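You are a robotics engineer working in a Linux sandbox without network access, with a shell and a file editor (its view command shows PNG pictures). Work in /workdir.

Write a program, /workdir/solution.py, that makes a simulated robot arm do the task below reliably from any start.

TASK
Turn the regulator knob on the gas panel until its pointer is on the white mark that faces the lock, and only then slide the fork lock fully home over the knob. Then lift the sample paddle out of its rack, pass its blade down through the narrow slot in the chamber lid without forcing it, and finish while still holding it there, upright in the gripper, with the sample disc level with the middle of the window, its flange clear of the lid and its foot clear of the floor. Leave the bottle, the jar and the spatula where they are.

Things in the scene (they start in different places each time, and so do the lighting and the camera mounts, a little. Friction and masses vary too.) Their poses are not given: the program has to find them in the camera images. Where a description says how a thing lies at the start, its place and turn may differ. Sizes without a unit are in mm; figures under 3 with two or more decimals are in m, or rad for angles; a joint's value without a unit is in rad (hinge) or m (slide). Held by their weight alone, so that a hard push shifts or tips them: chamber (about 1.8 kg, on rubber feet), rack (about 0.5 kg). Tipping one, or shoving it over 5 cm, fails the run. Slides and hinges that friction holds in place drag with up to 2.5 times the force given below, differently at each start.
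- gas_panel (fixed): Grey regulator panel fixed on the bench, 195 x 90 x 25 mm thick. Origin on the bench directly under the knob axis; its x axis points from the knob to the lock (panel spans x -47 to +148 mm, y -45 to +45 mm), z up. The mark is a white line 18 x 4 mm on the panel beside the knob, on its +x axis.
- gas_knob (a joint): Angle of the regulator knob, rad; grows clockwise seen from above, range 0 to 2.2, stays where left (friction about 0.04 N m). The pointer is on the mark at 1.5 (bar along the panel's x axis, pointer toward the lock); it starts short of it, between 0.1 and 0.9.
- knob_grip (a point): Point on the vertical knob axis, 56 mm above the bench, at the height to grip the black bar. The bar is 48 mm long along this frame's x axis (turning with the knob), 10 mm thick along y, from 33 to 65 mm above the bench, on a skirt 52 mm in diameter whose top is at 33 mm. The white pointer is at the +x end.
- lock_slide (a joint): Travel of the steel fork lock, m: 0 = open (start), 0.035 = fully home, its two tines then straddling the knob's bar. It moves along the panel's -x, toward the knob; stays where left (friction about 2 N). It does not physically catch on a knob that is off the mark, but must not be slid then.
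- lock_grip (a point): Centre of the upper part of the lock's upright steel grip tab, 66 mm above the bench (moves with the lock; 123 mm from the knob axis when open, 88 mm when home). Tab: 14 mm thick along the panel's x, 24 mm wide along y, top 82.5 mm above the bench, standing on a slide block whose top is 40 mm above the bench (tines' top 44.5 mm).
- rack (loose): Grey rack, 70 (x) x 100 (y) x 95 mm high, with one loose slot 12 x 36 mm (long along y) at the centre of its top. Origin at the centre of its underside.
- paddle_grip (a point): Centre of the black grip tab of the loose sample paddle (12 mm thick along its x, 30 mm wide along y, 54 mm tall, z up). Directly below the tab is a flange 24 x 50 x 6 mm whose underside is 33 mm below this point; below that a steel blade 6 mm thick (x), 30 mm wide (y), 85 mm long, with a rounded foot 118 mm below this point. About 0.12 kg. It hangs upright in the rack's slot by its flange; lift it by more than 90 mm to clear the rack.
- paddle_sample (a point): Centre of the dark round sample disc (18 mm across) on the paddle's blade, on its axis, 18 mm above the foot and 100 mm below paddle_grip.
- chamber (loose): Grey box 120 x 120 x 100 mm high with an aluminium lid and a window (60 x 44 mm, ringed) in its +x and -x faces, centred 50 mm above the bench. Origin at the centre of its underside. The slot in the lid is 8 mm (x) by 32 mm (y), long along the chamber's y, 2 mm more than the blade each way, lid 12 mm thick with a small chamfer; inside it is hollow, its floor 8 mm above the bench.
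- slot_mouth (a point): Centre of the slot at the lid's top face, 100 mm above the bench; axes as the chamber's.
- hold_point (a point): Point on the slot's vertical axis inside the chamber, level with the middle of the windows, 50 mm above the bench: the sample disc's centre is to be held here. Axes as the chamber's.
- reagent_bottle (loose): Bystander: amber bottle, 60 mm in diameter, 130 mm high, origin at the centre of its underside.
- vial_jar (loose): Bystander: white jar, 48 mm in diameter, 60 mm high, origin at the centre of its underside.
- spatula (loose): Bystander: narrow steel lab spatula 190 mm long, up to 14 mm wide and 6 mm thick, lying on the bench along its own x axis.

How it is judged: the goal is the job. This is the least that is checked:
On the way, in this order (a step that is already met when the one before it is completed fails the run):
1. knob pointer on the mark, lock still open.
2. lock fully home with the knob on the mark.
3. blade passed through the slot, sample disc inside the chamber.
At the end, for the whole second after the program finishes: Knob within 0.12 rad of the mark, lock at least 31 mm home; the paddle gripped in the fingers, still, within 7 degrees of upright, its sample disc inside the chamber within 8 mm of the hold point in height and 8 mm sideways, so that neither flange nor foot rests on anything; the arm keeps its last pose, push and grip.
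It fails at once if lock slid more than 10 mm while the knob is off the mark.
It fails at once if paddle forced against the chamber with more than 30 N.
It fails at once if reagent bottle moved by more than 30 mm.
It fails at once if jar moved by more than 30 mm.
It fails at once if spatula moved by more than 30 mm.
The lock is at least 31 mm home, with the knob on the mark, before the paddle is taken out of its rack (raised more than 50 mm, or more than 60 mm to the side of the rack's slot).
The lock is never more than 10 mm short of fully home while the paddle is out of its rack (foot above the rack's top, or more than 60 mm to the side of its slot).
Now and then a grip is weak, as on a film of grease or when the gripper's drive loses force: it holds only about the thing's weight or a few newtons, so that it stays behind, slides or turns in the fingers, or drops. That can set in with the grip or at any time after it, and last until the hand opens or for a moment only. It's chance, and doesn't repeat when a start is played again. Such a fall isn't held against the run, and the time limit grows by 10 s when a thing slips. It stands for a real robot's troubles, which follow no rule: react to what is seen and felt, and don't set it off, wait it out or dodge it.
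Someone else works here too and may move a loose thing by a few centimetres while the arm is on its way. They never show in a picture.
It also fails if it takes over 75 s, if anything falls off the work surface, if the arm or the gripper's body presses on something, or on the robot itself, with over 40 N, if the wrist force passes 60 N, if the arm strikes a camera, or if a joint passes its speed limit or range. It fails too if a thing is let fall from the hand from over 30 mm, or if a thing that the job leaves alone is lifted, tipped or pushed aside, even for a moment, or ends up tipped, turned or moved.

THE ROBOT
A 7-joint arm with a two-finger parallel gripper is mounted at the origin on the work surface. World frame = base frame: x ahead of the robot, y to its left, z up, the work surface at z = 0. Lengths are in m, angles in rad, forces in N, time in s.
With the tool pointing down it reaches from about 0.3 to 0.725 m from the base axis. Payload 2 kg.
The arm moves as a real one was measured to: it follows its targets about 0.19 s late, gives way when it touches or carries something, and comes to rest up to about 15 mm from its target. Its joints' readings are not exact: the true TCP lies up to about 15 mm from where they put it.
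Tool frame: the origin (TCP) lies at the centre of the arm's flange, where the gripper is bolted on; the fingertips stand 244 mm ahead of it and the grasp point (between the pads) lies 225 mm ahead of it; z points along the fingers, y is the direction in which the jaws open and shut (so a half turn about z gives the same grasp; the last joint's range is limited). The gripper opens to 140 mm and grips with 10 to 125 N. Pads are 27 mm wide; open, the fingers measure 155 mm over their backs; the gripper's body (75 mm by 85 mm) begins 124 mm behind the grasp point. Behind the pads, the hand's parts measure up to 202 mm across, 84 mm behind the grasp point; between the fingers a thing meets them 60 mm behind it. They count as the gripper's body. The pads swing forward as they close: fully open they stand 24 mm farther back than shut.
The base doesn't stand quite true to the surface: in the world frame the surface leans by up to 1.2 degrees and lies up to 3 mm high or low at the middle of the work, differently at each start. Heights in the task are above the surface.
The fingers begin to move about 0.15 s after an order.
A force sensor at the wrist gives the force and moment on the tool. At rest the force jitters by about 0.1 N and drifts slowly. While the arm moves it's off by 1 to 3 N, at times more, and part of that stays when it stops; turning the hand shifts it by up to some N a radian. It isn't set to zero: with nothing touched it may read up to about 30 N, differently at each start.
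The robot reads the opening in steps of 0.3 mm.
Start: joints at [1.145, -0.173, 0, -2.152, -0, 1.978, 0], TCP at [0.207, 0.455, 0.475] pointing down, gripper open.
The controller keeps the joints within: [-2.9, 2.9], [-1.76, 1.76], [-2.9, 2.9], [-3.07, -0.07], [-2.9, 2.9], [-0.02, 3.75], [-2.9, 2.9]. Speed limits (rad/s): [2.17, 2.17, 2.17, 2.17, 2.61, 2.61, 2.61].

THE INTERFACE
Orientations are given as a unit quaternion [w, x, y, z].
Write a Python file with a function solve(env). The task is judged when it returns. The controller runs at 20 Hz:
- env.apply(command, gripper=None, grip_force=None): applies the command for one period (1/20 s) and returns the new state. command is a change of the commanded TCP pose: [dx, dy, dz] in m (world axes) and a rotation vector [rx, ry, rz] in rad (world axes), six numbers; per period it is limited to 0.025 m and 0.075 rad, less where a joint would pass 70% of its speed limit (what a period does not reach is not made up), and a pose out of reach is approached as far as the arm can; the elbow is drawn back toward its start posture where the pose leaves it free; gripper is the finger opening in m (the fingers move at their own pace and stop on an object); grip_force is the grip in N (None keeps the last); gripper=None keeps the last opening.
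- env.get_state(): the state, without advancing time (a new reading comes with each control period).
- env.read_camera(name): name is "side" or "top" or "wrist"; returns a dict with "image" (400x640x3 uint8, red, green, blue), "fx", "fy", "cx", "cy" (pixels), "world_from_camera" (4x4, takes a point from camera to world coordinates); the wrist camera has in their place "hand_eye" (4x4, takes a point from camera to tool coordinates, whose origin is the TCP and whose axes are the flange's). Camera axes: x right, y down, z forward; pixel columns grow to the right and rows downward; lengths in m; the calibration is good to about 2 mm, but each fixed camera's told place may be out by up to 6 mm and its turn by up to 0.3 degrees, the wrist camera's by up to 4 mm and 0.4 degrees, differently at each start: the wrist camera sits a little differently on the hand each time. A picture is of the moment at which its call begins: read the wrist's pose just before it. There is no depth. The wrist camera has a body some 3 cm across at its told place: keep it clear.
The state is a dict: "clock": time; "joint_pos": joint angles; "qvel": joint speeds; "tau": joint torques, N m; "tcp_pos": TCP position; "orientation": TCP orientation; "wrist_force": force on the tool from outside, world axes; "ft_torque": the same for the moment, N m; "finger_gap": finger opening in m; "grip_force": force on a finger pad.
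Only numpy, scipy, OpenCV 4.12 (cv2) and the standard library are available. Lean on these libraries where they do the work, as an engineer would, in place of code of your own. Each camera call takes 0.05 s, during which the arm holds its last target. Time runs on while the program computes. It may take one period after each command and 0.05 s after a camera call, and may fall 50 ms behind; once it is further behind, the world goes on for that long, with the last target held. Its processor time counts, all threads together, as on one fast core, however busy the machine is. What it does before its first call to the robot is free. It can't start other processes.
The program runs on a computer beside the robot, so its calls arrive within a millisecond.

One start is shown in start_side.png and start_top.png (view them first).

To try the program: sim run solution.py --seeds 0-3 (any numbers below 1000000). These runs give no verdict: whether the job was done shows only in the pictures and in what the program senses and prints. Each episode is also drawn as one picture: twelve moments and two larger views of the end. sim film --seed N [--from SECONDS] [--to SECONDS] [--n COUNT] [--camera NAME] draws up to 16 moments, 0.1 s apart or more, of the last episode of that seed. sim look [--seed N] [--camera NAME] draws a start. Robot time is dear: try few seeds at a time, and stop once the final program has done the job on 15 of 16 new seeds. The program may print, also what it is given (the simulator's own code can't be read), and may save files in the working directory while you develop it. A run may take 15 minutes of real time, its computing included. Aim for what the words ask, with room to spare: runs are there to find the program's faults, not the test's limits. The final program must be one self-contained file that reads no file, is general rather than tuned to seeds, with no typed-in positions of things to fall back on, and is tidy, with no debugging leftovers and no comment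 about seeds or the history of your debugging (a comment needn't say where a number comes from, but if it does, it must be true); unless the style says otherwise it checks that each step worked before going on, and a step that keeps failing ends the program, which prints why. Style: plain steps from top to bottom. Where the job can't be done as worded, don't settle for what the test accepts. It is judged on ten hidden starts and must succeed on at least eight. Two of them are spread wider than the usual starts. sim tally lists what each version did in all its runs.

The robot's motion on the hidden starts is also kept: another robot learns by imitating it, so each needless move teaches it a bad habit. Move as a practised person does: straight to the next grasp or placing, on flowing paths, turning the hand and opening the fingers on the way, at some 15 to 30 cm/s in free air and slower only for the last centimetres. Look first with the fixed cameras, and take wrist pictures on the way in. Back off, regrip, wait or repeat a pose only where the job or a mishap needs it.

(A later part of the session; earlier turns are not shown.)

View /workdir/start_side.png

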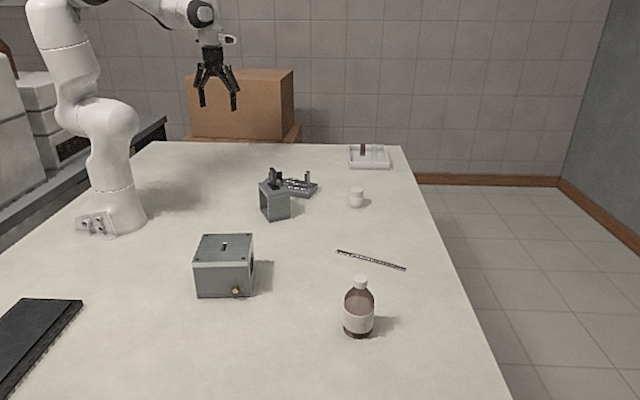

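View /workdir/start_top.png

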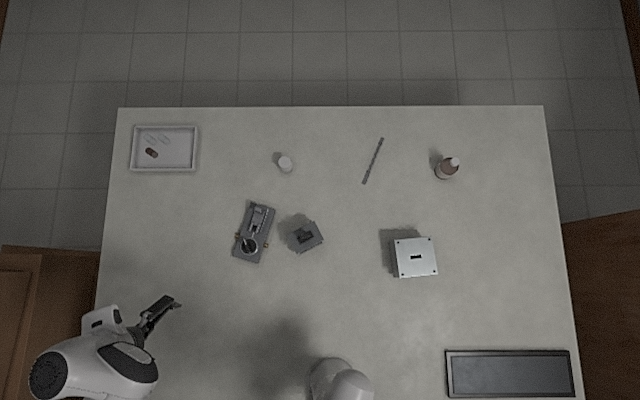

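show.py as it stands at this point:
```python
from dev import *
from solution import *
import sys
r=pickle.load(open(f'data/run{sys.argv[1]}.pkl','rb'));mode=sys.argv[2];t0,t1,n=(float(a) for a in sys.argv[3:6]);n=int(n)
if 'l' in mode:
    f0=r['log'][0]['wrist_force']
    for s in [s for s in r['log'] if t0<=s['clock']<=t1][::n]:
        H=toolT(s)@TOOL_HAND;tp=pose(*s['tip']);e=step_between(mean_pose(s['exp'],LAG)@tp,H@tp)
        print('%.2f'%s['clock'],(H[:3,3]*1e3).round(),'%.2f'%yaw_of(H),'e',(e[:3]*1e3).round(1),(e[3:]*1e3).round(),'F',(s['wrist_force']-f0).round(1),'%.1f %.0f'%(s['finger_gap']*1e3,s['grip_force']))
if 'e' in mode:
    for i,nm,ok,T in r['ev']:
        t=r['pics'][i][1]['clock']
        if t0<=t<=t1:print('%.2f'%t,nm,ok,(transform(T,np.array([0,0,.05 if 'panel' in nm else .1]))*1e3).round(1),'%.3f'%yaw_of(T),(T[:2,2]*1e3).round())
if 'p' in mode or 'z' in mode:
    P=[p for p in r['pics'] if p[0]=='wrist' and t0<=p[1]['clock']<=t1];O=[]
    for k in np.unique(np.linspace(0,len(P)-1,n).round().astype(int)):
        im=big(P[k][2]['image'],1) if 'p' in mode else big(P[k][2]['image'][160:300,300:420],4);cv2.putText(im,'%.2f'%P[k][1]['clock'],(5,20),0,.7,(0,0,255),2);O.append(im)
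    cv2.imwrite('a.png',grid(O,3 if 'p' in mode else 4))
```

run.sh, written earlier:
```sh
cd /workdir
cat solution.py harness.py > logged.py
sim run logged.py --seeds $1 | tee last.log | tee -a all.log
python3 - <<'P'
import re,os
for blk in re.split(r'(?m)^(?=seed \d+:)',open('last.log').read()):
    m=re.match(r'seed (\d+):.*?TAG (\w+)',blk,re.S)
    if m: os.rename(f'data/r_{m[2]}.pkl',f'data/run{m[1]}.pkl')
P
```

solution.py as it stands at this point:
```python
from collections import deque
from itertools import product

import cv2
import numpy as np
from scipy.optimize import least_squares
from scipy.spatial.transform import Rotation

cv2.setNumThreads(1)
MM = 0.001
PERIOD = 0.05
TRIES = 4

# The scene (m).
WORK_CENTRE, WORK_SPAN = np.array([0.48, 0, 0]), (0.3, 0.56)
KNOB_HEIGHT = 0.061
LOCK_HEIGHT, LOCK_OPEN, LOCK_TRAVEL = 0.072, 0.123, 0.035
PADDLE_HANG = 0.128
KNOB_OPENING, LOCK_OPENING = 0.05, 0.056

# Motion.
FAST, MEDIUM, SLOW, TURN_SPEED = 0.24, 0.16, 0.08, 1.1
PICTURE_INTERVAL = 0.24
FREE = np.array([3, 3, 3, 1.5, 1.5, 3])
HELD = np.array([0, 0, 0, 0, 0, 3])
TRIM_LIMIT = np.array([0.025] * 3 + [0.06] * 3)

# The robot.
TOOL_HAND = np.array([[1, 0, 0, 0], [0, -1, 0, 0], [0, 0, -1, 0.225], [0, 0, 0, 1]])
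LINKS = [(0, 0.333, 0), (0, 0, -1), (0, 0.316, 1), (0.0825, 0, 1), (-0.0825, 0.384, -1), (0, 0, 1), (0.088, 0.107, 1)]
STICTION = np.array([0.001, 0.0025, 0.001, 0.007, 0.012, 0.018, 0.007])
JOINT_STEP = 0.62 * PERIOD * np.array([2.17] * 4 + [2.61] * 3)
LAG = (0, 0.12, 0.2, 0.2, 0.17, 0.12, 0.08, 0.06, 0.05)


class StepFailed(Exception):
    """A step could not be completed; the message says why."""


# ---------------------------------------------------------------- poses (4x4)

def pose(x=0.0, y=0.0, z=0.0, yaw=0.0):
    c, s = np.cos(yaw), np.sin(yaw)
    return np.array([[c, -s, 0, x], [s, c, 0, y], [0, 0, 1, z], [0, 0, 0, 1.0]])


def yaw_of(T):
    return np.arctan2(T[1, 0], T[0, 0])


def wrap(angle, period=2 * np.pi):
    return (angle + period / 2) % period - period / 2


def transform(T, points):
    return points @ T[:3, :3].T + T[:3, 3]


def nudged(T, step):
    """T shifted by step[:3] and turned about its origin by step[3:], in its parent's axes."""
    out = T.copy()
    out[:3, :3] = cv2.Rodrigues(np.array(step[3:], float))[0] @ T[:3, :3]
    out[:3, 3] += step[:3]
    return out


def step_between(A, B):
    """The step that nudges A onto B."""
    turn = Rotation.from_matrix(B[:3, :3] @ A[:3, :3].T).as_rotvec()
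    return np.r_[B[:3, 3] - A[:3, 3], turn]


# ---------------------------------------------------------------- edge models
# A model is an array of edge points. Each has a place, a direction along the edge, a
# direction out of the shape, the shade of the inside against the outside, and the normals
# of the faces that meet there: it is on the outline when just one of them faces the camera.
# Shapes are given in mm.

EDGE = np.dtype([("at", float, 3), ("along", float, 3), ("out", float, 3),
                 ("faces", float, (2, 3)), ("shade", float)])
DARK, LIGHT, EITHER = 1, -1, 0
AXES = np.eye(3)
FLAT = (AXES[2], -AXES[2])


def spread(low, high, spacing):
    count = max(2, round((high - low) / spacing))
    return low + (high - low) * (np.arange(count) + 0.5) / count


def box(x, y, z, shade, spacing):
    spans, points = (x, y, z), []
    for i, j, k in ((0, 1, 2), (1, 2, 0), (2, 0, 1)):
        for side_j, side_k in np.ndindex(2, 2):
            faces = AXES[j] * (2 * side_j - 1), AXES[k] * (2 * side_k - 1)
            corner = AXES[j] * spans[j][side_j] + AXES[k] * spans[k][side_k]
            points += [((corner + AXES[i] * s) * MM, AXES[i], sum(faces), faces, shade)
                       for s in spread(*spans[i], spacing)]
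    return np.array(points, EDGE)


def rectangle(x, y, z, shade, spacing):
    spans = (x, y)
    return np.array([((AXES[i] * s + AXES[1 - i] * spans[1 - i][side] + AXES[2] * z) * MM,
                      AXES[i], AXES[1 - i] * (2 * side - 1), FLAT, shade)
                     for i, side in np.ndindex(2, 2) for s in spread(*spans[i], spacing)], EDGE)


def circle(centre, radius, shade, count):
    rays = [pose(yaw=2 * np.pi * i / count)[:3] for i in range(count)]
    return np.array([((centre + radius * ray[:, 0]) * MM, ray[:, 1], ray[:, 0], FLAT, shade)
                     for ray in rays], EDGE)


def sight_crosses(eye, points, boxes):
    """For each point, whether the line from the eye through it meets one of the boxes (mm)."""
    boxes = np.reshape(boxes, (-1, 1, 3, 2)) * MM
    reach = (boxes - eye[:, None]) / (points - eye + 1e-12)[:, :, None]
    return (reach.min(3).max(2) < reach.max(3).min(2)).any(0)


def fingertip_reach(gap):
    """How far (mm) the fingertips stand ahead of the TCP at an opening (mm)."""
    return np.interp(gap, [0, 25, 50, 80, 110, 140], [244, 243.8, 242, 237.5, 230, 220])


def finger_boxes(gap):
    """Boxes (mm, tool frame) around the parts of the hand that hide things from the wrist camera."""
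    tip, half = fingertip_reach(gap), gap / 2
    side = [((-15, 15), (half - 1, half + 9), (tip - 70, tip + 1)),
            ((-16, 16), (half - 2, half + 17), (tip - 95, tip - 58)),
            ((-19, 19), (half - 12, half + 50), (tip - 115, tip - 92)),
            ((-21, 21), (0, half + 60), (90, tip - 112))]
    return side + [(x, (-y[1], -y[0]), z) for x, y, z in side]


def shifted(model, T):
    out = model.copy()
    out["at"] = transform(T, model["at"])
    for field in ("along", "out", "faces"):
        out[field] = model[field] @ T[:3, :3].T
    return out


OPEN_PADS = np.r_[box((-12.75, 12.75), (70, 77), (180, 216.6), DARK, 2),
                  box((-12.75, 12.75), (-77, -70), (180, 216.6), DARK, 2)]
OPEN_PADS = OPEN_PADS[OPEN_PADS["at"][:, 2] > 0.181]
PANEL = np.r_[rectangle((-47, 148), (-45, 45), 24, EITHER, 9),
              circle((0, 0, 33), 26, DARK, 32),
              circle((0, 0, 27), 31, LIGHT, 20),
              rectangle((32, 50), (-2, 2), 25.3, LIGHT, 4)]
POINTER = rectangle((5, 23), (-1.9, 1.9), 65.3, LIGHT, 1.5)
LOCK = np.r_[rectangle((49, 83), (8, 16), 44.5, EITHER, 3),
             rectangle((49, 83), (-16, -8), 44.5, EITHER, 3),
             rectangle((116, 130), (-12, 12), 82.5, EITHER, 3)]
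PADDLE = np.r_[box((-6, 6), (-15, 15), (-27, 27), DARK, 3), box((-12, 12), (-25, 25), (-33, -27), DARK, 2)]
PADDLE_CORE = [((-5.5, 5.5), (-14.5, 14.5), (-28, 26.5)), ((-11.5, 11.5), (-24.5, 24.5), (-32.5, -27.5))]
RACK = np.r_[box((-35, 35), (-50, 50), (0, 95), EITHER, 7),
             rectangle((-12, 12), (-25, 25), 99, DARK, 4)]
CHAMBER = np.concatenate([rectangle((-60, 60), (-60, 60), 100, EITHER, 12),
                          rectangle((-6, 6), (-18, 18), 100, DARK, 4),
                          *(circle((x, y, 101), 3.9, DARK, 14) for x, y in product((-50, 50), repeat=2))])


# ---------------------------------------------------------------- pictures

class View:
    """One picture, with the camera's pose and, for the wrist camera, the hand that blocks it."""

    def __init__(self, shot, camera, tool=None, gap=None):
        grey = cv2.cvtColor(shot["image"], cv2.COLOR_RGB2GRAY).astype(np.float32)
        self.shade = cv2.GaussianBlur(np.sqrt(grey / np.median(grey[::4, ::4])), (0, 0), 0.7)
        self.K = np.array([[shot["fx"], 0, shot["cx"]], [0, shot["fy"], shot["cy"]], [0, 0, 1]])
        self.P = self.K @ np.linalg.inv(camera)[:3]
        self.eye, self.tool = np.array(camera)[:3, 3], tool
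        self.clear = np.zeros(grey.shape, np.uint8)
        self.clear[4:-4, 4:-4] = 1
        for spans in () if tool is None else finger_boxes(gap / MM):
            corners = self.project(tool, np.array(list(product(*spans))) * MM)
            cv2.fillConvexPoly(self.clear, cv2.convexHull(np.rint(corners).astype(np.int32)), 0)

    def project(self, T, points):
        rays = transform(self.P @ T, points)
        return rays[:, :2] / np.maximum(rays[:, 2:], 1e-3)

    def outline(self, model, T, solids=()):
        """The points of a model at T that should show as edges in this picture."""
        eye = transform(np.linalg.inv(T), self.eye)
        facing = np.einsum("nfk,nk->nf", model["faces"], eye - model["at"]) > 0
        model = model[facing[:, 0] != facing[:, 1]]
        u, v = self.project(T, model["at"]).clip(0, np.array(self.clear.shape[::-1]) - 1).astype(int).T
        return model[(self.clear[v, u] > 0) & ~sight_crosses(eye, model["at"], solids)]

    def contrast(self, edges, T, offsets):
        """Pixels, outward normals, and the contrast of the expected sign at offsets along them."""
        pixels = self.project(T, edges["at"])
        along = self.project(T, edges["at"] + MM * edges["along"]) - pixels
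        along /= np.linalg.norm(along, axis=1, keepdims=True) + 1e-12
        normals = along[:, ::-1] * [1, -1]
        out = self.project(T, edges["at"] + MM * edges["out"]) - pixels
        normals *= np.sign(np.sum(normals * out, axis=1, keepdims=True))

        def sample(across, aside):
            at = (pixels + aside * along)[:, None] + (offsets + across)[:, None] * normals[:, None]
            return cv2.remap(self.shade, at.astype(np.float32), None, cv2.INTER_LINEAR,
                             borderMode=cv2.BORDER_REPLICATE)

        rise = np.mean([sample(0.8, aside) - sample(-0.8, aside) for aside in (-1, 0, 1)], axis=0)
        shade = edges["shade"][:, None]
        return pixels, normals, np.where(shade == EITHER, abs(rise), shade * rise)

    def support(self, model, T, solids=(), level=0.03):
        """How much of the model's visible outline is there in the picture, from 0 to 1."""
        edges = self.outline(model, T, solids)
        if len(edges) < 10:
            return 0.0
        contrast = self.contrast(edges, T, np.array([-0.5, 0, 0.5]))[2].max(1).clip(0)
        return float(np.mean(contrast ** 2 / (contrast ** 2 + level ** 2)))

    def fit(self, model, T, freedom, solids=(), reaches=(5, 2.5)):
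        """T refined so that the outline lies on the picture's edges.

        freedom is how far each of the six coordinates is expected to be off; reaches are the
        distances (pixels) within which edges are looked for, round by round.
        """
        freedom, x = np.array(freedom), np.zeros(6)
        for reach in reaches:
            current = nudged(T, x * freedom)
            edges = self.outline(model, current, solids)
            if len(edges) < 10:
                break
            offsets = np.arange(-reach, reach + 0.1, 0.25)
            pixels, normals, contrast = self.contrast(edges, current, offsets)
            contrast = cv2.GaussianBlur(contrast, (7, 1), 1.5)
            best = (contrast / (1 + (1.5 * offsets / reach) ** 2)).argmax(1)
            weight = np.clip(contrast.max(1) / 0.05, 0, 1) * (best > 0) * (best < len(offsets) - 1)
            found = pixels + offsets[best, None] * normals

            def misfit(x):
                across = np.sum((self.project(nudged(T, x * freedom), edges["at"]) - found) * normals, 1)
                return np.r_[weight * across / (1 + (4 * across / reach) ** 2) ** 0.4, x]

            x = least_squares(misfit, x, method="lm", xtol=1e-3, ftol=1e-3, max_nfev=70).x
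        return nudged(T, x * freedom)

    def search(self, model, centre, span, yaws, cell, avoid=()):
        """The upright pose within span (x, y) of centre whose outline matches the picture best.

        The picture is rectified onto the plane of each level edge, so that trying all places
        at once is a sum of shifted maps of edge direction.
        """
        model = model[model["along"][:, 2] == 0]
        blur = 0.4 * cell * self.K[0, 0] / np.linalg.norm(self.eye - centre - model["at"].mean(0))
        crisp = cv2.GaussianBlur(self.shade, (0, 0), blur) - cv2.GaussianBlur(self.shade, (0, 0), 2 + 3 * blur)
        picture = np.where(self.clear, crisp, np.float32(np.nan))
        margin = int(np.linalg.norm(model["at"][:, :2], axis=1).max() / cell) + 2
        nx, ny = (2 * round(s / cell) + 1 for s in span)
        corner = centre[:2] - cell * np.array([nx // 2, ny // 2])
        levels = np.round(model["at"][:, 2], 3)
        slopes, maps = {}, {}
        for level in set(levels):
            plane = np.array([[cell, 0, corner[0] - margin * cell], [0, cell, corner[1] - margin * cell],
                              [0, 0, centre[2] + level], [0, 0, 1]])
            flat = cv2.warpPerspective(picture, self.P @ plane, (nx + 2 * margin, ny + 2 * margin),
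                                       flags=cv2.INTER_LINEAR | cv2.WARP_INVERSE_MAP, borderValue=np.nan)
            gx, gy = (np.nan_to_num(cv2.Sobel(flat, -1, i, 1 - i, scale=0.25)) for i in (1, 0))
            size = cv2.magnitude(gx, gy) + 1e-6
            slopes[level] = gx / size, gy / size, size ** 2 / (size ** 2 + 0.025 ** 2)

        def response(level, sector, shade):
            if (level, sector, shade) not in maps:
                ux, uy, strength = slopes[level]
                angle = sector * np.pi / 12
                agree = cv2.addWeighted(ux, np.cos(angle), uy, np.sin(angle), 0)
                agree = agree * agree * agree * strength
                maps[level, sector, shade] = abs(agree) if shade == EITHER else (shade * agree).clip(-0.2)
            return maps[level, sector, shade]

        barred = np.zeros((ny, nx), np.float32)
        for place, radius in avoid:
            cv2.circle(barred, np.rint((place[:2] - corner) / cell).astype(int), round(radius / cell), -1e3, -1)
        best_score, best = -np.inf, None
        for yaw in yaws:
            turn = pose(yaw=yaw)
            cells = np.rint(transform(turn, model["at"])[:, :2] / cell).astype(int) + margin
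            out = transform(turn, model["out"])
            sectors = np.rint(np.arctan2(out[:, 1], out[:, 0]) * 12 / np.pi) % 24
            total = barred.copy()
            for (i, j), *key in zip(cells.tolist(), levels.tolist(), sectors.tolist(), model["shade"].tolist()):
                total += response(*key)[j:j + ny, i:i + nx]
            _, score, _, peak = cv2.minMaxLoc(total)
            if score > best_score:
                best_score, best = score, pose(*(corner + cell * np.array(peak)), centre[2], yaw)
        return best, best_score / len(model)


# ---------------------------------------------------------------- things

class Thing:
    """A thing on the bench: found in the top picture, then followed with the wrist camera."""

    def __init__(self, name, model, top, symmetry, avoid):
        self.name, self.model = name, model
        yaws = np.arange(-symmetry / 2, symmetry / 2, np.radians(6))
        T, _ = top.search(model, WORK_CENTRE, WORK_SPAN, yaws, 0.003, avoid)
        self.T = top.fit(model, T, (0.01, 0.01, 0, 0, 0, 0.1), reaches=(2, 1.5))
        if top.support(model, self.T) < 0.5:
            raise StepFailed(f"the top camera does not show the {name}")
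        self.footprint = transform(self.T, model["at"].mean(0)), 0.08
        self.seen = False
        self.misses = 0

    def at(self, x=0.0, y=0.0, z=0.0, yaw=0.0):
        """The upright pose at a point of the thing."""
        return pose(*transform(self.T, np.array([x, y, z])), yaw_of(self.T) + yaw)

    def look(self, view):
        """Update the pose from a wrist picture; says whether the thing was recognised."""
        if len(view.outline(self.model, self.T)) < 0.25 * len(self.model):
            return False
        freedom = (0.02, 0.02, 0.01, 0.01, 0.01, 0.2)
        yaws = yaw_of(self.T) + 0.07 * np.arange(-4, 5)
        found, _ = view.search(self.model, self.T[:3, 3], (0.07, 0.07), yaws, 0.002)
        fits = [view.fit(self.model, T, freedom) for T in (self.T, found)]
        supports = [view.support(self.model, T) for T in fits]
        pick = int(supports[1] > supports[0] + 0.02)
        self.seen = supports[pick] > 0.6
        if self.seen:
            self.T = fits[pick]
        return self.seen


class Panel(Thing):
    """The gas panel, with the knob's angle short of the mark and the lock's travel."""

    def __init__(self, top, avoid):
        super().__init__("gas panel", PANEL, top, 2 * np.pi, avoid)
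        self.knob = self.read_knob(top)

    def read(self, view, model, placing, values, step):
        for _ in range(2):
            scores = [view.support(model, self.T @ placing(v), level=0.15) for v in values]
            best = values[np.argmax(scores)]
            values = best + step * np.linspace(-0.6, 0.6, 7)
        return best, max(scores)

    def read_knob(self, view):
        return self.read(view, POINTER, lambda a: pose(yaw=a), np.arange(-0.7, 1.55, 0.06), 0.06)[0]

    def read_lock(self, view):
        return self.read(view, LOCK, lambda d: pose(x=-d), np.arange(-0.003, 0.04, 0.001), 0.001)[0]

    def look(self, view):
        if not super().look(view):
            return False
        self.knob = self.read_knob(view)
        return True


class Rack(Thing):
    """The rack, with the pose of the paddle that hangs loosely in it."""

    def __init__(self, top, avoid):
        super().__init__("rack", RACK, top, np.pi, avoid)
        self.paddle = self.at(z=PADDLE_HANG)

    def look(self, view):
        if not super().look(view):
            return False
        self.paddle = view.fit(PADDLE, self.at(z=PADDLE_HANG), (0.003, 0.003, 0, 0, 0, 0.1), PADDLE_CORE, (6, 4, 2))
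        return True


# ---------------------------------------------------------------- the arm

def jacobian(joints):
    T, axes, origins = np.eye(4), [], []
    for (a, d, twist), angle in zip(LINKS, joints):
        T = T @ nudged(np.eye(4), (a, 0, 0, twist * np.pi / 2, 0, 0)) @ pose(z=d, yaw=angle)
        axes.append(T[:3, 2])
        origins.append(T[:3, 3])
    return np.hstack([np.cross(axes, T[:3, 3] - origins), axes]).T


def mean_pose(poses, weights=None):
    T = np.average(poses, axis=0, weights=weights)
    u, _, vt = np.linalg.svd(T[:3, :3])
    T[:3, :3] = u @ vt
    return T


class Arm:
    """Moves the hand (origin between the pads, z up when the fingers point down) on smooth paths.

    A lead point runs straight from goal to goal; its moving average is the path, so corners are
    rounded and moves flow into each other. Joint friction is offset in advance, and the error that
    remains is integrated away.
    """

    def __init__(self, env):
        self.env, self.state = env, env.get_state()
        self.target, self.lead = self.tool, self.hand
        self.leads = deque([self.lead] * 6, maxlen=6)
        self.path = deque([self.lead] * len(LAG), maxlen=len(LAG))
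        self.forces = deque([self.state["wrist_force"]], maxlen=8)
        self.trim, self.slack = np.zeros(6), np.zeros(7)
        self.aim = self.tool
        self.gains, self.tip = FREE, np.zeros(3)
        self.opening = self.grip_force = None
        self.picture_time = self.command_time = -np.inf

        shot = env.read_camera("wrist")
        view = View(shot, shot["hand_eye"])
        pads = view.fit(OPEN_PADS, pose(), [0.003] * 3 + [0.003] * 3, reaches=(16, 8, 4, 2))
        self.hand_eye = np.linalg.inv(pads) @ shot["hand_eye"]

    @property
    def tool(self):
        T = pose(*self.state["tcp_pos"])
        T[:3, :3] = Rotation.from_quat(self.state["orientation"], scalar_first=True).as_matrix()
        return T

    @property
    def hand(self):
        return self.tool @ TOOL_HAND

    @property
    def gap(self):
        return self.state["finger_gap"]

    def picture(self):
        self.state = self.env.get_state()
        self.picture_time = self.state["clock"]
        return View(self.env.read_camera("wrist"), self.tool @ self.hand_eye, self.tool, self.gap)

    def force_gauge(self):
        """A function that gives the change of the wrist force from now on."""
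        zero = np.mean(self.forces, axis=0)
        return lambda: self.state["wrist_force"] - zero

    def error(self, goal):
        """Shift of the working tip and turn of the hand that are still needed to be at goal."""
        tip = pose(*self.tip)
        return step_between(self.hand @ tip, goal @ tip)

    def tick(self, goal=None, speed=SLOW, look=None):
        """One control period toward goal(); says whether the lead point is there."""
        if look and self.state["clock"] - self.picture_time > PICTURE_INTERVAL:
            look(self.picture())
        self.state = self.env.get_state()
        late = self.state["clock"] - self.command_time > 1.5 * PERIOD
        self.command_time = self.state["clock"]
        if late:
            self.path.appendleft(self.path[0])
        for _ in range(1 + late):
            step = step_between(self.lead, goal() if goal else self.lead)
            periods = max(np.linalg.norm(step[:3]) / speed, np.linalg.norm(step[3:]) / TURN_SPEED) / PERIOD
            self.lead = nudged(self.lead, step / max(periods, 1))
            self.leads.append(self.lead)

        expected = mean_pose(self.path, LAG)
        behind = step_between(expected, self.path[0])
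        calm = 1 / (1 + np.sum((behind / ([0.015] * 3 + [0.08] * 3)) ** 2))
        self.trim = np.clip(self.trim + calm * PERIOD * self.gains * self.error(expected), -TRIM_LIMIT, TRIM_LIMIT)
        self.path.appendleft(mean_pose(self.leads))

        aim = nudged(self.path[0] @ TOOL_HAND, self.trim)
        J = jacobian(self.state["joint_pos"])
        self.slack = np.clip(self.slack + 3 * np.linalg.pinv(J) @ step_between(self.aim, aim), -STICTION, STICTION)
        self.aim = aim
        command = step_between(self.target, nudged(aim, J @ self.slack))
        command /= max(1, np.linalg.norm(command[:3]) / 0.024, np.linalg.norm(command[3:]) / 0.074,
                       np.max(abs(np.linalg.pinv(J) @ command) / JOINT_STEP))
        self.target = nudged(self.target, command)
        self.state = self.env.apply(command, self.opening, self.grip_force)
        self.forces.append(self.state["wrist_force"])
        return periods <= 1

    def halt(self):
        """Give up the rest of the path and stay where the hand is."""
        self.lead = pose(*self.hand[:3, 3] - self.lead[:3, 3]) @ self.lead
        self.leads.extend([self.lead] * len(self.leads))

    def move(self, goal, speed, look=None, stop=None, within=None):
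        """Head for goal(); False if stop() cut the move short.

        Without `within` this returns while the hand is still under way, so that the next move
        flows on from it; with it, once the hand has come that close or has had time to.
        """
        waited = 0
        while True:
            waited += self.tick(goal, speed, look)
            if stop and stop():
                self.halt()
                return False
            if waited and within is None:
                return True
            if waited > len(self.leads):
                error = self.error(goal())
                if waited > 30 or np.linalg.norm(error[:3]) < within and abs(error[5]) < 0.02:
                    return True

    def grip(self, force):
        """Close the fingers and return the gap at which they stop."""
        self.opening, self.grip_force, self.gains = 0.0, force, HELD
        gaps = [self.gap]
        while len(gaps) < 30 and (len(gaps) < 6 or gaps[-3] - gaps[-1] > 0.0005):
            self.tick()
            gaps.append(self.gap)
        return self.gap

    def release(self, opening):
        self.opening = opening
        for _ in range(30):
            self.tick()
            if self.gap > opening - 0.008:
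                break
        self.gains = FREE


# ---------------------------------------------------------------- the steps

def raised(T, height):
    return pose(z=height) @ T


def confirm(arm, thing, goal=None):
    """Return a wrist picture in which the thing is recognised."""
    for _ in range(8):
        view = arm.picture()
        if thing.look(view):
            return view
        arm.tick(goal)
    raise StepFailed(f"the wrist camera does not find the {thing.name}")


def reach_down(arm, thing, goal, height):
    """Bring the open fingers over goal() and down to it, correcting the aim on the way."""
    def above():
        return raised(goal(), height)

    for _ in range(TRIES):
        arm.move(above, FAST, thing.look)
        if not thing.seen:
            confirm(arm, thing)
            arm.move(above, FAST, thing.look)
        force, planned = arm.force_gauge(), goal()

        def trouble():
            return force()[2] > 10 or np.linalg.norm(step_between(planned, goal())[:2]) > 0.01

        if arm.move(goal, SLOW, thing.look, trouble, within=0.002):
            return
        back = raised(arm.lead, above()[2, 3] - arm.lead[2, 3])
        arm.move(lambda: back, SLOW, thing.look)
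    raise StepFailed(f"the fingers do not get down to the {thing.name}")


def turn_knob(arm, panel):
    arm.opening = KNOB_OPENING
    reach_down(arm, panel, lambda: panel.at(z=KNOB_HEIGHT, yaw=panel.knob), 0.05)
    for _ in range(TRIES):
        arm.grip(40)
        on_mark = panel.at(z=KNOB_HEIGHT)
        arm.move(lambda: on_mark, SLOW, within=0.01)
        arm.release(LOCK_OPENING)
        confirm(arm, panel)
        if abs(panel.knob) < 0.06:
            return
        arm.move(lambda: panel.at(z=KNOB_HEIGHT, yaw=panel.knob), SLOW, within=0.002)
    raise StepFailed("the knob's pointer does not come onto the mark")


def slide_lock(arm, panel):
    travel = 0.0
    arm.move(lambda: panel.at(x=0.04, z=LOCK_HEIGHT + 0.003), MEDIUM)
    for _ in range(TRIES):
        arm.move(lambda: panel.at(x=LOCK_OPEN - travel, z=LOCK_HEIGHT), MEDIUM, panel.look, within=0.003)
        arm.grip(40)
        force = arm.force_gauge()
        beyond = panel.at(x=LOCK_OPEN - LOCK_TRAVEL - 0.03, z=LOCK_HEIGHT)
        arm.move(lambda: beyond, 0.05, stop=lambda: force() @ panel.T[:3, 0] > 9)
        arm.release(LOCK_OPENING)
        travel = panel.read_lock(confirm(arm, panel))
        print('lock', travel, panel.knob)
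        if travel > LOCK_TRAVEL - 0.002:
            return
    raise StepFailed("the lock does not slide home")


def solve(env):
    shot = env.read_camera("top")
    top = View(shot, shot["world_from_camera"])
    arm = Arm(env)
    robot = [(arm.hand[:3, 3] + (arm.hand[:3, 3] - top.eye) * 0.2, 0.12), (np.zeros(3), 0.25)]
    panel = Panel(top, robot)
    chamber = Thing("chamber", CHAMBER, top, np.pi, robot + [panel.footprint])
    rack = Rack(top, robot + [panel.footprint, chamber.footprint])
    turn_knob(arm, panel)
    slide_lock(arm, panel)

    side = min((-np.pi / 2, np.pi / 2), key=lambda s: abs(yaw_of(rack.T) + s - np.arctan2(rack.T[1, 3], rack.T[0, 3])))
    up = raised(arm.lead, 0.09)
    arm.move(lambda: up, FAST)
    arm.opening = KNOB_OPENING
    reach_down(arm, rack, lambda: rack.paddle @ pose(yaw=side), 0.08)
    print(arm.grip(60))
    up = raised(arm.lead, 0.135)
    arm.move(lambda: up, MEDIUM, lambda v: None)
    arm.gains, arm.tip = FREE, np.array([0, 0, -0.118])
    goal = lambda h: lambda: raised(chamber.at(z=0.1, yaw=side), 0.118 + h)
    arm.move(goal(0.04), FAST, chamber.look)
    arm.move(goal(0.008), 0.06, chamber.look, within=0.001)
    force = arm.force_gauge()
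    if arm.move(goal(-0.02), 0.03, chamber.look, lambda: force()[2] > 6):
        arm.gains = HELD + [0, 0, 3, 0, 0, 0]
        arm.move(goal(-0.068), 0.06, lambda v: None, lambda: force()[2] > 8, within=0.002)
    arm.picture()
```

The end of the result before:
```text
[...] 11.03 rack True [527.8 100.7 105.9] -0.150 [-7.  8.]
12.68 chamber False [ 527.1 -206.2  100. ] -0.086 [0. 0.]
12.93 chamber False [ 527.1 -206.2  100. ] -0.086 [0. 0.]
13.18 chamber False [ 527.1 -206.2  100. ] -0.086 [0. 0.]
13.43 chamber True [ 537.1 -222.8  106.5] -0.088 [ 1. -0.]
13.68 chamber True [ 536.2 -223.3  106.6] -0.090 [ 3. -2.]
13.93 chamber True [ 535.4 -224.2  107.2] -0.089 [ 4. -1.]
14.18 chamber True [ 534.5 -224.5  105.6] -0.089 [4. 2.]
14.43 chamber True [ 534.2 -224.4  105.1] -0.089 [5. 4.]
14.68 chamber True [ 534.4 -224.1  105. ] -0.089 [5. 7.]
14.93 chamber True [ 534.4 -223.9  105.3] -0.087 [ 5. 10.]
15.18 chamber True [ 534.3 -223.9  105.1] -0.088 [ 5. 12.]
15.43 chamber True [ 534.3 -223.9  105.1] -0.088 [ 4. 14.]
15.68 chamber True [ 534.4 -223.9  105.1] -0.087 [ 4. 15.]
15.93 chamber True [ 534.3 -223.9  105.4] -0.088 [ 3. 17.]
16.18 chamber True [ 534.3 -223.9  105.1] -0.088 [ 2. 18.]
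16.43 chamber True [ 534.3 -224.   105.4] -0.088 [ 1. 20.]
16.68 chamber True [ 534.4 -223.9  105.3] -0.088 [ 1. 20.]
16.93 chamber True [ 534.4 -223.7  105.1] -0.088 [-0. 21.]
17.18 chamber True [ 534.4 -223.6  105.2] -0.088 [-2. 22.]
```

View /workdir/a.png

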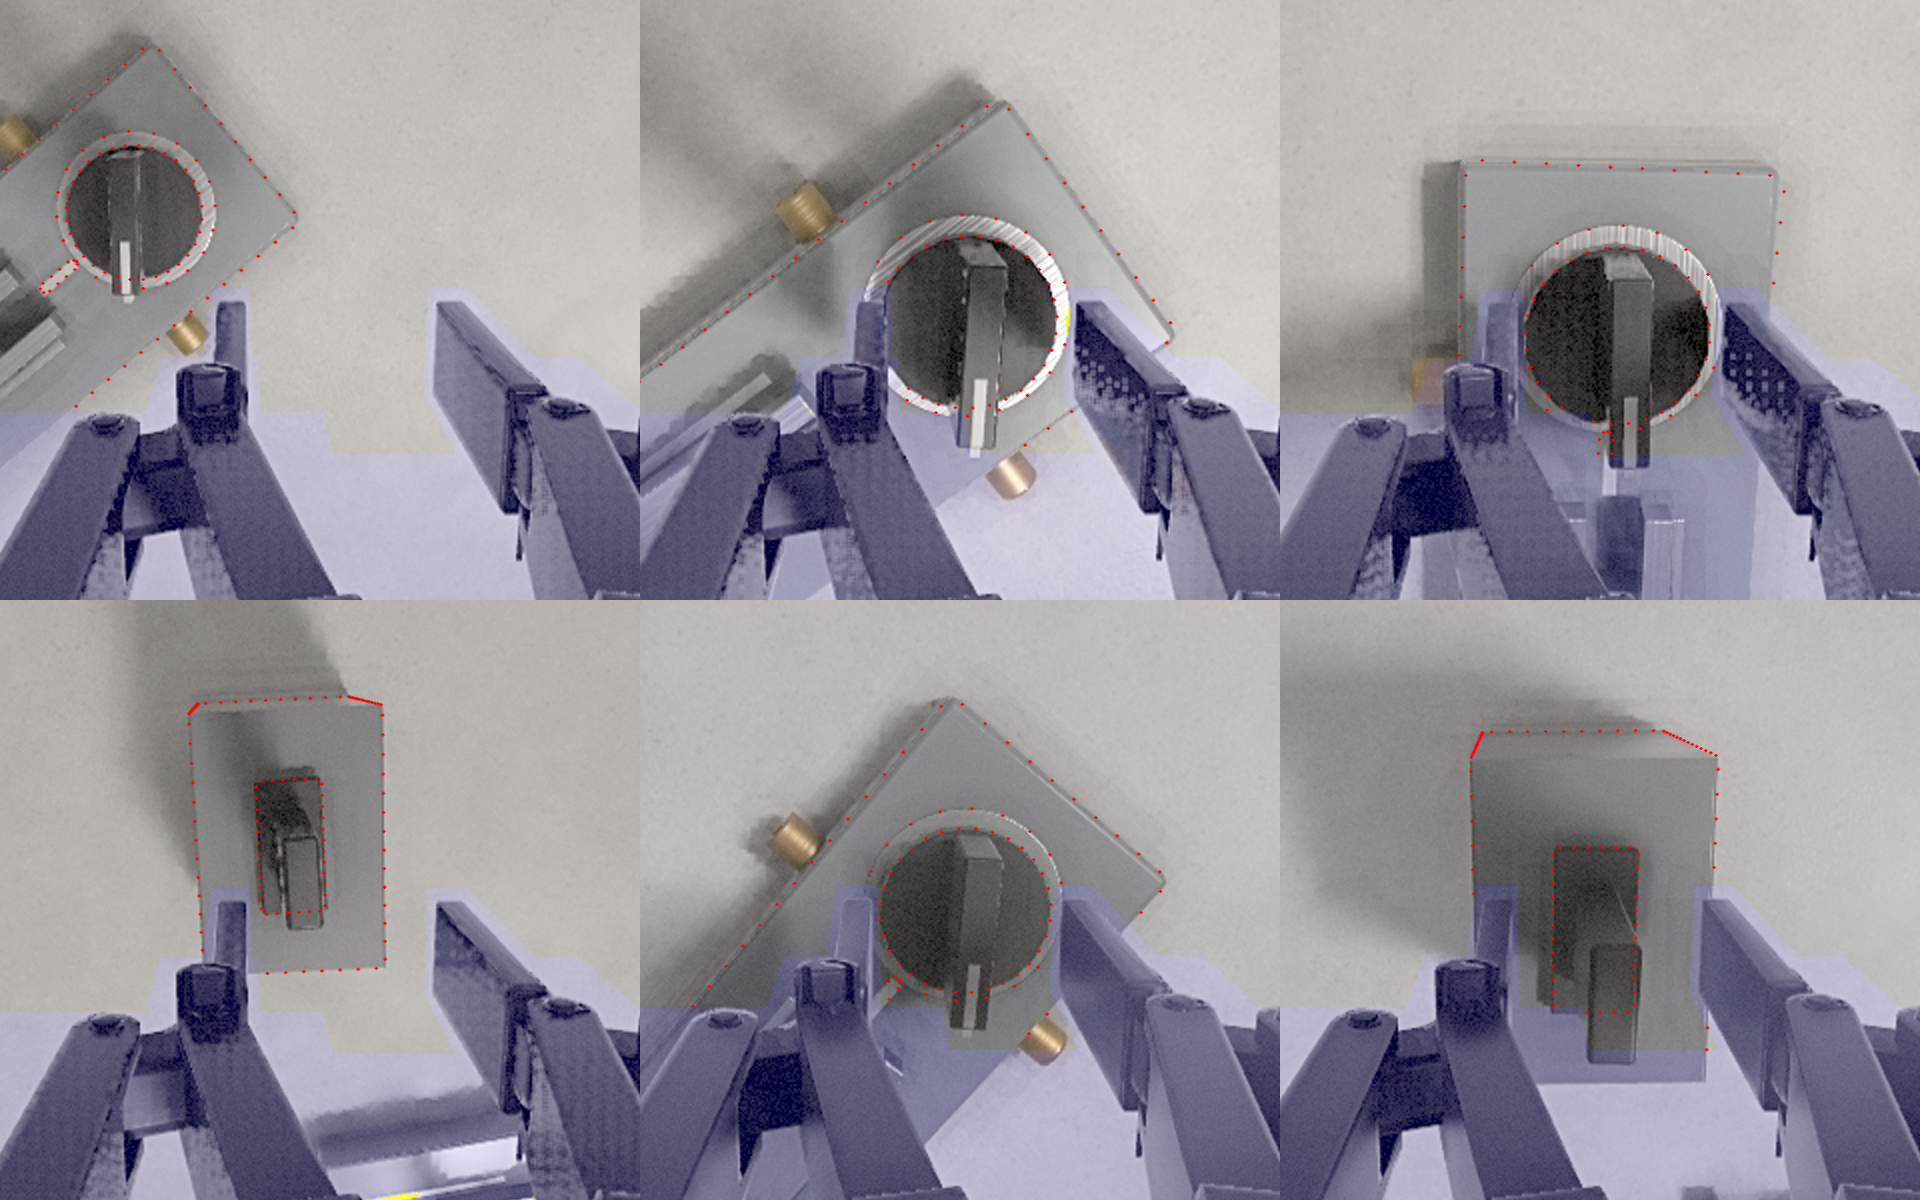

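```bash
cd /workdir; cat > ed.py <<'E'
class Ed:
    def __init__(s): s.t=open('/workdir/solution.py').read()
    def r(s,a,b):
        assert s.t.count(a)==1,(s.t.count(a),a); s.t=s.t.replace(a,b)
    def between(s,a,b,new):
        i=s.t.index(a);j=s.t.index(b,i) if b else len(s.t); s.t=s.t[:i]+new+s.t[j:]
    def save(s): open('/workdir/solution.py','w').write(s.t)
E
python3 - <<'E'
from ed import Ed
e=Ed()
e.between("def shifted(","OPEN_PADS =","")
e.r("rectangle((-47, 148), (-45, 45), 24, EITHER, 9),","rectangle((-47, 148), (-45, 45), 23, EITHER, 8),")
e.r("CHAMBER = np","""# The paddle as it is carried: its width lies along the hand's x, and its -x end faces the camera.
FLANGE = box((-24.8, 24.8), (-11.8, 11.8), (-32.7, -27.3), DARK, 1.5)
BLADE = box((-15, 15), (-3, 3), (-117, -85), EITHER, 1)
CARRIED = np.r_[FLANGE, BLADE]
CARRIED_CORE = [((-24.5, 24.5), (-11.5, 11.5), (-32.4, -27.6))]
CARRIED_HULL = [((-27, 27), (-14, 14), (-34, -26)), ((-16, 16), (-4, 4), (-119, -33))]
CHAMBER = np""")
e.between("        for spans in () if tool","    def project",'''        if tool is not None:
            self.hide(finger_boxes(gap / MM), tool)

    def hide(self, boxes, T):
        """Ignore the parts of the picture that the boxes (mm) at T cover."""
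        for spans in boxes:
            corners = self.project(T, np.array(list(product(*spans))) * MM)
            cv2.fillConvexPoly(self.clear, cv2.convexHull(np.rint(corners).astype(np.int32)), 0)

''')
e.r("reaches=(5, 2.5)):","reaches=(5, 3, 2)):")
e.r("freedom is how far each of the six coordinates is expected to be off; reaches are the\n        distances","freedom is how far T may be off along and about each of its own axes; reaches are the\n        distances")
e.r("        for reach in reaches:\n            current = nudged(T, x * freedom)","""
        def placed(x):
            return T @ nudged(np.eye(4), x * freedom)

        for reach in reaches:
            current = placed(x)""")
e.between("            def misfit(x):","    def search",'''            def misfit(change):
                across = np.sum((self.project(placed(x + change), edges["at"]) - found) * normals, 1)
                return np.r_[weight * across / (1 + (5 * across / reach) ** 2) ** 0.25, x + change]

            x = x + least_squares(misfit, np.zeros(6), method="lm", ftol=3e-3, max_nfev=50).x
        return placed(x)

''')
e.r("        self.misses = 0\n","")
e.between("        freedom = (0.02, 0.02, 0.01","class Panel",'''        level = self.at(*self.centre) @ pose(*-self.centre)
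        T, support = level, 0.0
        if self.seen:
            T = view.fit(self.model, level, (0.003, 0.003, 0.001, 0.008, 0.008, 0.004))
            support = view.support(self.model, T)
        if support < 0.6 or self.loose:
            yaws = yaw_of(level) + 0.06 * (np.arange(-5, 6) if self.loose else np.arange(-1, 2))
            found = view.search(self.model, level[:3, 3], (0.07, 0.07), yaws, 0.002)
            if support < 0.6 or np.linalg.norm(step_between(T, found) * (1, 1, 0, 0, 0, 0.05)) > 0.004:
                found = view.fit(self.model, found, (0.02, 0.02, 0.006, 0.008, 0.008, 0.1))
                rival = view.support(self.model, found)
                if rival > support + 0.04:
                    T, support = found, rival
        self.seen = support > 0.6
        if self.seen:
            self.T = T
        return self.seen


''')
e.r('''wrist camera."""

    def __init__(self, name, model, top, symmetry, avoid):
        self.name, self.model = name, model
''','''wrist camera."""

    loose = True

    def __init__(self, name, model, top, symmetry, avoid):
        self.name, self.model, self.centre = name, model, model["at"].mean(0)
''')
e.r('transform(self.T, model["at"].mean(0)), 0.08','transform(self.T, self.centre), 0.08')
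e.r("T, _ = top.search","T = top.search");e.r("return best, best_score / len(model)","return best")
e.r('''lock's travel."""
''','''lock's travel."""

    loose = False
''')
e.r('''

# ---------------------------------------------------------------- the arm''','''

class Carried:
    """The paddle in the fingers: its pose in the hand, and whether it has slipped."""

    def __init__(self, arm, in_hand):
        self.arm = arm
        self.in_hand = arm.picture().fit(FLANGE, arm.hand @ in_hand, (0.003, 0.001, 0, 0, 0, 0.01), CARRIED_CORE)
        self.in_hand = self.gripped = np.linalg.inv(arm.hand) @ self.in_hand
        self.fits = deque(maxlen=5)
        self.slip = 0.0

    def look(self, view):
        hand = view.tool @ TOOL_HAND
        freedom = (0.0007, 0.0003, 0.002, 0.003, 0.03, 0)
        T = view.fit(FLANGE, hand @ self.in_hand, freedom, CARRIED_CORE, (8, 3))
        corners = np.array([(-25, -12, -30), (-25, 12, -30)]) * MM
        self.slip = abs(view.project(T, corners) - view.project(hand @ self.gripped, corners)).max()
        T2 = view.fit(CARRIED, T, freedom, CARRIED_CORE, (5, 2))
        self.arm.env.ev.append((len(self.arm.env.pics)-1,'held %.1f %s'%(self.slip,(step_between(pose(),np.linalg.inv(hand)@T2)*1e3).round(1)),True,np.linalg.inv(hand)@T2@pose(z=-.218)))
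        view.hide(CARRIED_HULL, T)


# ---------------------------------------------------------------- the arm''')
e.r("        self.aim = self.tool\n","")
e.r('''            periods = max(np.linalg.norm(step[:3]) / speed, np.linalg.norm(step[3:]) / TURN_SPEED) / PERIOD
''','''            swing = bearing(nudged(self.lead, step)) - bearing(self.lead)
            turn = max(np.linalg.norm(step[3:]), abs(step[5] - swing))
            periods = max(np.linalg.norm(step[:3]) / speed, turn / TURN_SPEED) / PERIOD
''')
e.r("def wrap(","def bearing(T):\n    return np.arctan2(T[1, 3], T[0, 3])\n\n\ndef wrap(")
e.between("        self.trim = np.clip","        command /=",'''        correction = calm * PERIOD * self.gains * self.error(expected)
        self.trim = np.clip(self.trim + correction, -TRIM_LIMIT, TRIM_LIMIT)
        self.path.appendleft(mean_pose(self.leads))

        aim = self.path[0] @ TOOL_HAND
        J = jacobian(self.state["joint_pos"])
        to_joints = np.linalg.pinv(J)
        advance = to_joints @ (step_between(self.path[1] @ TOOL_HAND, aim) + 0.5 * correction)
        self.slack = np.clip(self.slack + 2 * advance, -STICTION, STICTION)
        command = step_between(self.target, nudged(aim, self.trim + J @ self.slack))
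''')
e.r("np.linalg.pinv(J) @ command","to_joints @ command")
e.r("[0.001, 0.0025, 0.001, 0.007, 0.012, 0.018, 0.007]","[0, 0.0025, 0, 0.007, 0, 0.018, 0.007]")
e.r("FREE = np.array([3, 3, 3, 1.5, 1.5, 3])\nHELD = np.array([0, 0, 0, 0, 0, 3])","FREE = np.array([2.7, 2.7, 2.7, 1, 1, 2.5])\nGUIDED = np.array([0, 0, 2.7, 0, 0, 0])\nHELD = np.array([0, 0, 0, 0, 0, 2.5])")
e.between("        waited = 0\n","    def grip",'''        waited = close = 0
        while waited < 45:
            waited += self.tick(goal, speed, look)
            if stop and stop():
                self.halt()
                return False
            error = self.error(goal())
            near = within and np.all(np.abs([np.hypot(*error[:2]), error[2], error[5]]) < within)
            close = close + 1 if near else 0
            if waited and (within is None or close >= 2):
                break
        return True

''')
e.r("once the hand has come that close or has had time to.","once the hand has come that close (sideways, in height,\n        in yaw) or has had time to.")
e.r("trouble, within=0.002)","trouble, within=(0.003, 0.002, 0.04))")
e.r("SLOW, within=0.01)","SLOW, within=(ANY, ANY, 0.025))")
e.r("yaw=panel.knob), SLOW, within=0.002)","yaw=panel.knob), SLOW, within=(0.003, 0.003, 0.04))")
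e.r("TRIES = 4\n","TRIES = 4\nANY = np.inf\n")
e.r("PADDLE_HANG = 0.128\n","PADDLE_HANG, PADDLE_FOOT = 0.128, 0.118\nLID_HEIGHT, HOLD_DEPTH = 0.1, 0.068\n")
e.between("def slide_lock","def solve",'''def slide_lock(arm, panel):
    travel = 0.0
    arm.move(lambda: panel.at(x=0.04, z=LOCK_HEIGHT), MEDIUM)
    for _ in range(TRIES):
        arm.move(lambda: panel.at(x=LOCK_OPEN - travel, z=LOCK_HEIGHT), MEDIUM, panel.look,
                 within=(0.003, 0.004, 0.04))
        arm.grip(40)
        force, homeward, start = arm.force_gauge(), -panel.T[:3, 0], arm.hand[:3, 3]
        progress = deque([travel] * 4, maxlen=4)

        def at_stop():
            progress.append(travel + (arm.hand[:3, 3] - start) @ homeward)
            stalled = progress[-1] > LOCK_TRAVEL - 0.002 and progress[-1] - progress[0] < 0.004
            return stalled or progress[-1] > LOCK_TRAVEL + 0.008 or -force() @ homeward > 16

        beyond = panel.at(x=LOCK_OPEN - LOCK_TRAVEL - 0.06, z=LOCK_HEIGHT)
        if arm.move(lambda: beyond, 0.06, stop=at_stop):
            arm.halt()
        arm.release(LOCK_OPENING)
        travel = panel.read_lock(confirm(arm, panel))
        print(f"lock {travel / MM:.1f} mm home, knob {panel.knob:+.3f} rad from the mark")
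        if travel > LOCK_TRAVEL - 0.002:
            return
    raise StepFailed("the lock does not slide home")


def choose_sides(arm, rack, chamber):
    """Both things look alike after a half turn: take the sides that turn the last joint least."""
    def cost(turns):
        joints = [wrap(bearing(thing.T) - yaw_of(thing.T) - turn - np.pi / 2)
                  for thing, turn in zip((rack, chamber), turns)]
        return abs(np.diff([arm.state["joint_pos"][6], *joints])).sum() + 10 * (max(np.abs(joints)) > 2.5)

    for thing, turn in zip((rack, chamber), min(product((0, np.pi), repeat=2), key=cost)):
        thing.T = thing.T @ pose(yaw=turn)
    rack.paddle = rack.at(z=PADDLE_HANG)


''')
e.between("    side = min(",None,'''    choose_sides(arm, rack, chamber)
    side = np.pi / 2
    up = raised(arm.lead, 0.09)
    arm.move(lambda: up, FAST)
    arm.opening = KNOB_OPENING
    reach_down(arm, rack, lambda: rack.paddle @ pose(yaw=side), 0.08)
    arm.grip(60)
    x, _, z = transform(np.linalg.inv(arm.hand), rack.paddle[:3, 3])
    paddle = Carried(arm, pose(x, 0, z))
    up = raised(arm.lead, 0.135)
    arm.move(lambda: up, MEDIUM, paddle.look)
    arm.gains, arm.tip = FREE, np.array([0, 0, -0.118])
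    def look(view):
        paddle.look(view)
        chamber.look(view)
    goal = lambda h: lambda: raised(chamber.at(z=0.1, yaw=side), 0.118 + h) @ np.linalg.inv(paddle.in_hand)
    arm.move(goal(0.04), FAST, look)
    arm.move(goal(0.005), 0.04, look, within=(0.0012, ANY, 0.025))
    force = arm.force_gauge()
    if arm.move(goal(-0.02), 0.03, look, lambda: force()[2] > 6):
        arm.gains = GUIDED
        arm.move(goal(-0.068), 0.06, paddle.look, lambda: force()[2] > 8, within=(ANY, 0.002, ANY))
        force = arm.force_gauge()
        arm.move(goal(-0.1), 0.008, None, lambda: force()[2] > 2.5)
        print('touch at', arm.error(goal(-0.068)())[2])
    else: print('BLOCKED')
''')
e.save()
E
cat >> harness.py <<'E'
        L=E.log;w=[(round(s['clock'],2),round(s['grip_force']),round(s['finger_gap']*1e3,1)) for i,s in enumerate(L) if i>10 and s['g']==0 and L[i-10]['g']==0 and s['grip_force']<35]
        if w: print('WEAK',len(w),w[0],w[len(w)//2],w[-1])
E
bash run.sh 2-5; python3 show.py 3 le 11 30 3 | cut -c1-130
```

```text
seed 2: ran (20.02 s, 0.47 s of it while the program computed)
  peaks (forces smoothed over 0.04 s; joint_speed as a share of its limit): {'wrist_N': 11.47, 'joint_speed': 0.42}; upsets: ['chamber was moved 19 mm at 18.5 s']
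  printed:
    lock 36.4 mm home, knob -0.004 rad from the mark
    touch at -0.05773821798498198
    TAG 13c23d7e
    WEAK 66 (14.52, 31, 11.4) (16.57, 22, 11.4) (18.57, 24, 11.7)
seed 3: ran (13.12 s, 0.47 s of it while the program computed)
  peaks (forces smoothed over 0.04 s; joint_speed as a share of its limit): {'wrist_N': 7.74, 'joint_speed': 0.42}
  printed:
    Traceback (most recent call last):
      File "/workdir/logged.py", line 714, in solve
        try: _solve(E)
             ~~~~~~^^^
      File "/workdir/logged.py", line 669, in solve
        turn_knob(arm, panel)
        ~~~~~~~~~^^^^^^^^^^^^
      File "/workdir/logged.py", line 620, in turn_knob
        raise StepFailed("the knob's pointer does not come onto the mark")
    program.StepFailed: the knob's pointer does not come onto the mark
    
    TAG 1443f2e1
seed 4: ran (24.62 s, 0.47 s of it while the program computed)
  peaks (forces smoothed over 0.04 s; joint_speed as a share of its limit): {'wrist_N': 10.04, 'joint_speed': 0.42}
  printed:
    lock 36.2 mm home, knob +0.044 rad from the mark
    touch at 0.0170926055102157
    TAG 1601d3ee
seed 5: ran (22.27 s, 0.47 s of it while the program computed)
  peaks (forces smoothed over 0.04 s; joint_speed as a share of its limit): {'wrist_N': 10.79, 'joint_speed': 0.42}
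  printed:
    lock 36.0 mm home, knob -0.004 rad from the mark
    touch at 0.016655057318875677
    TAG 146689c8
seed 2 drawn, picture: /workdir/pics/film_31_2.png
seed 3 drawn, picture: /workdir/pics/film_31_3.png
seed 4 drawn, picture: /workdir/pics/film_31_4.png
seed 5 drawn, picture: /workdir/pics/film_31_5.png
4 run
11.02 [478. 289.  59.] 0.48 e [ 1.1  1.  -0.2] [ 1.  5. 10.] F [-0.3 -0.3 -0.8] 8.2 42
11.17 [478. 288.  59.] 0.47 e [ 1.3  0.3 -0.3] [1. 5. 1.] F [ 0.1 -0.6 -0.7] 43.0 0
11.37 [478. 288.  59.] 0.46 e [ 1.7 -0.4 -0.3] [ 1.  5. -6.] F [ 0.1 -0.7 -0.6] 55.9 0
11.52 [478. 289.  59.] 0.48 e [ 1.2  0.7 -0.3] [  2.   5. -15.] F [ 0.  -0.4 -0.9] 55.9 0
11.67 [477. 290.  59.] 0.50 e [ 0.9  1.8 -0.1] [  3.   5. -15.] F [ 0.1 -0.6 -0.9] 55.9 0
11.22 gas panel True [476.4 288.1  48.3] 0.467 [-2.  2.]
```

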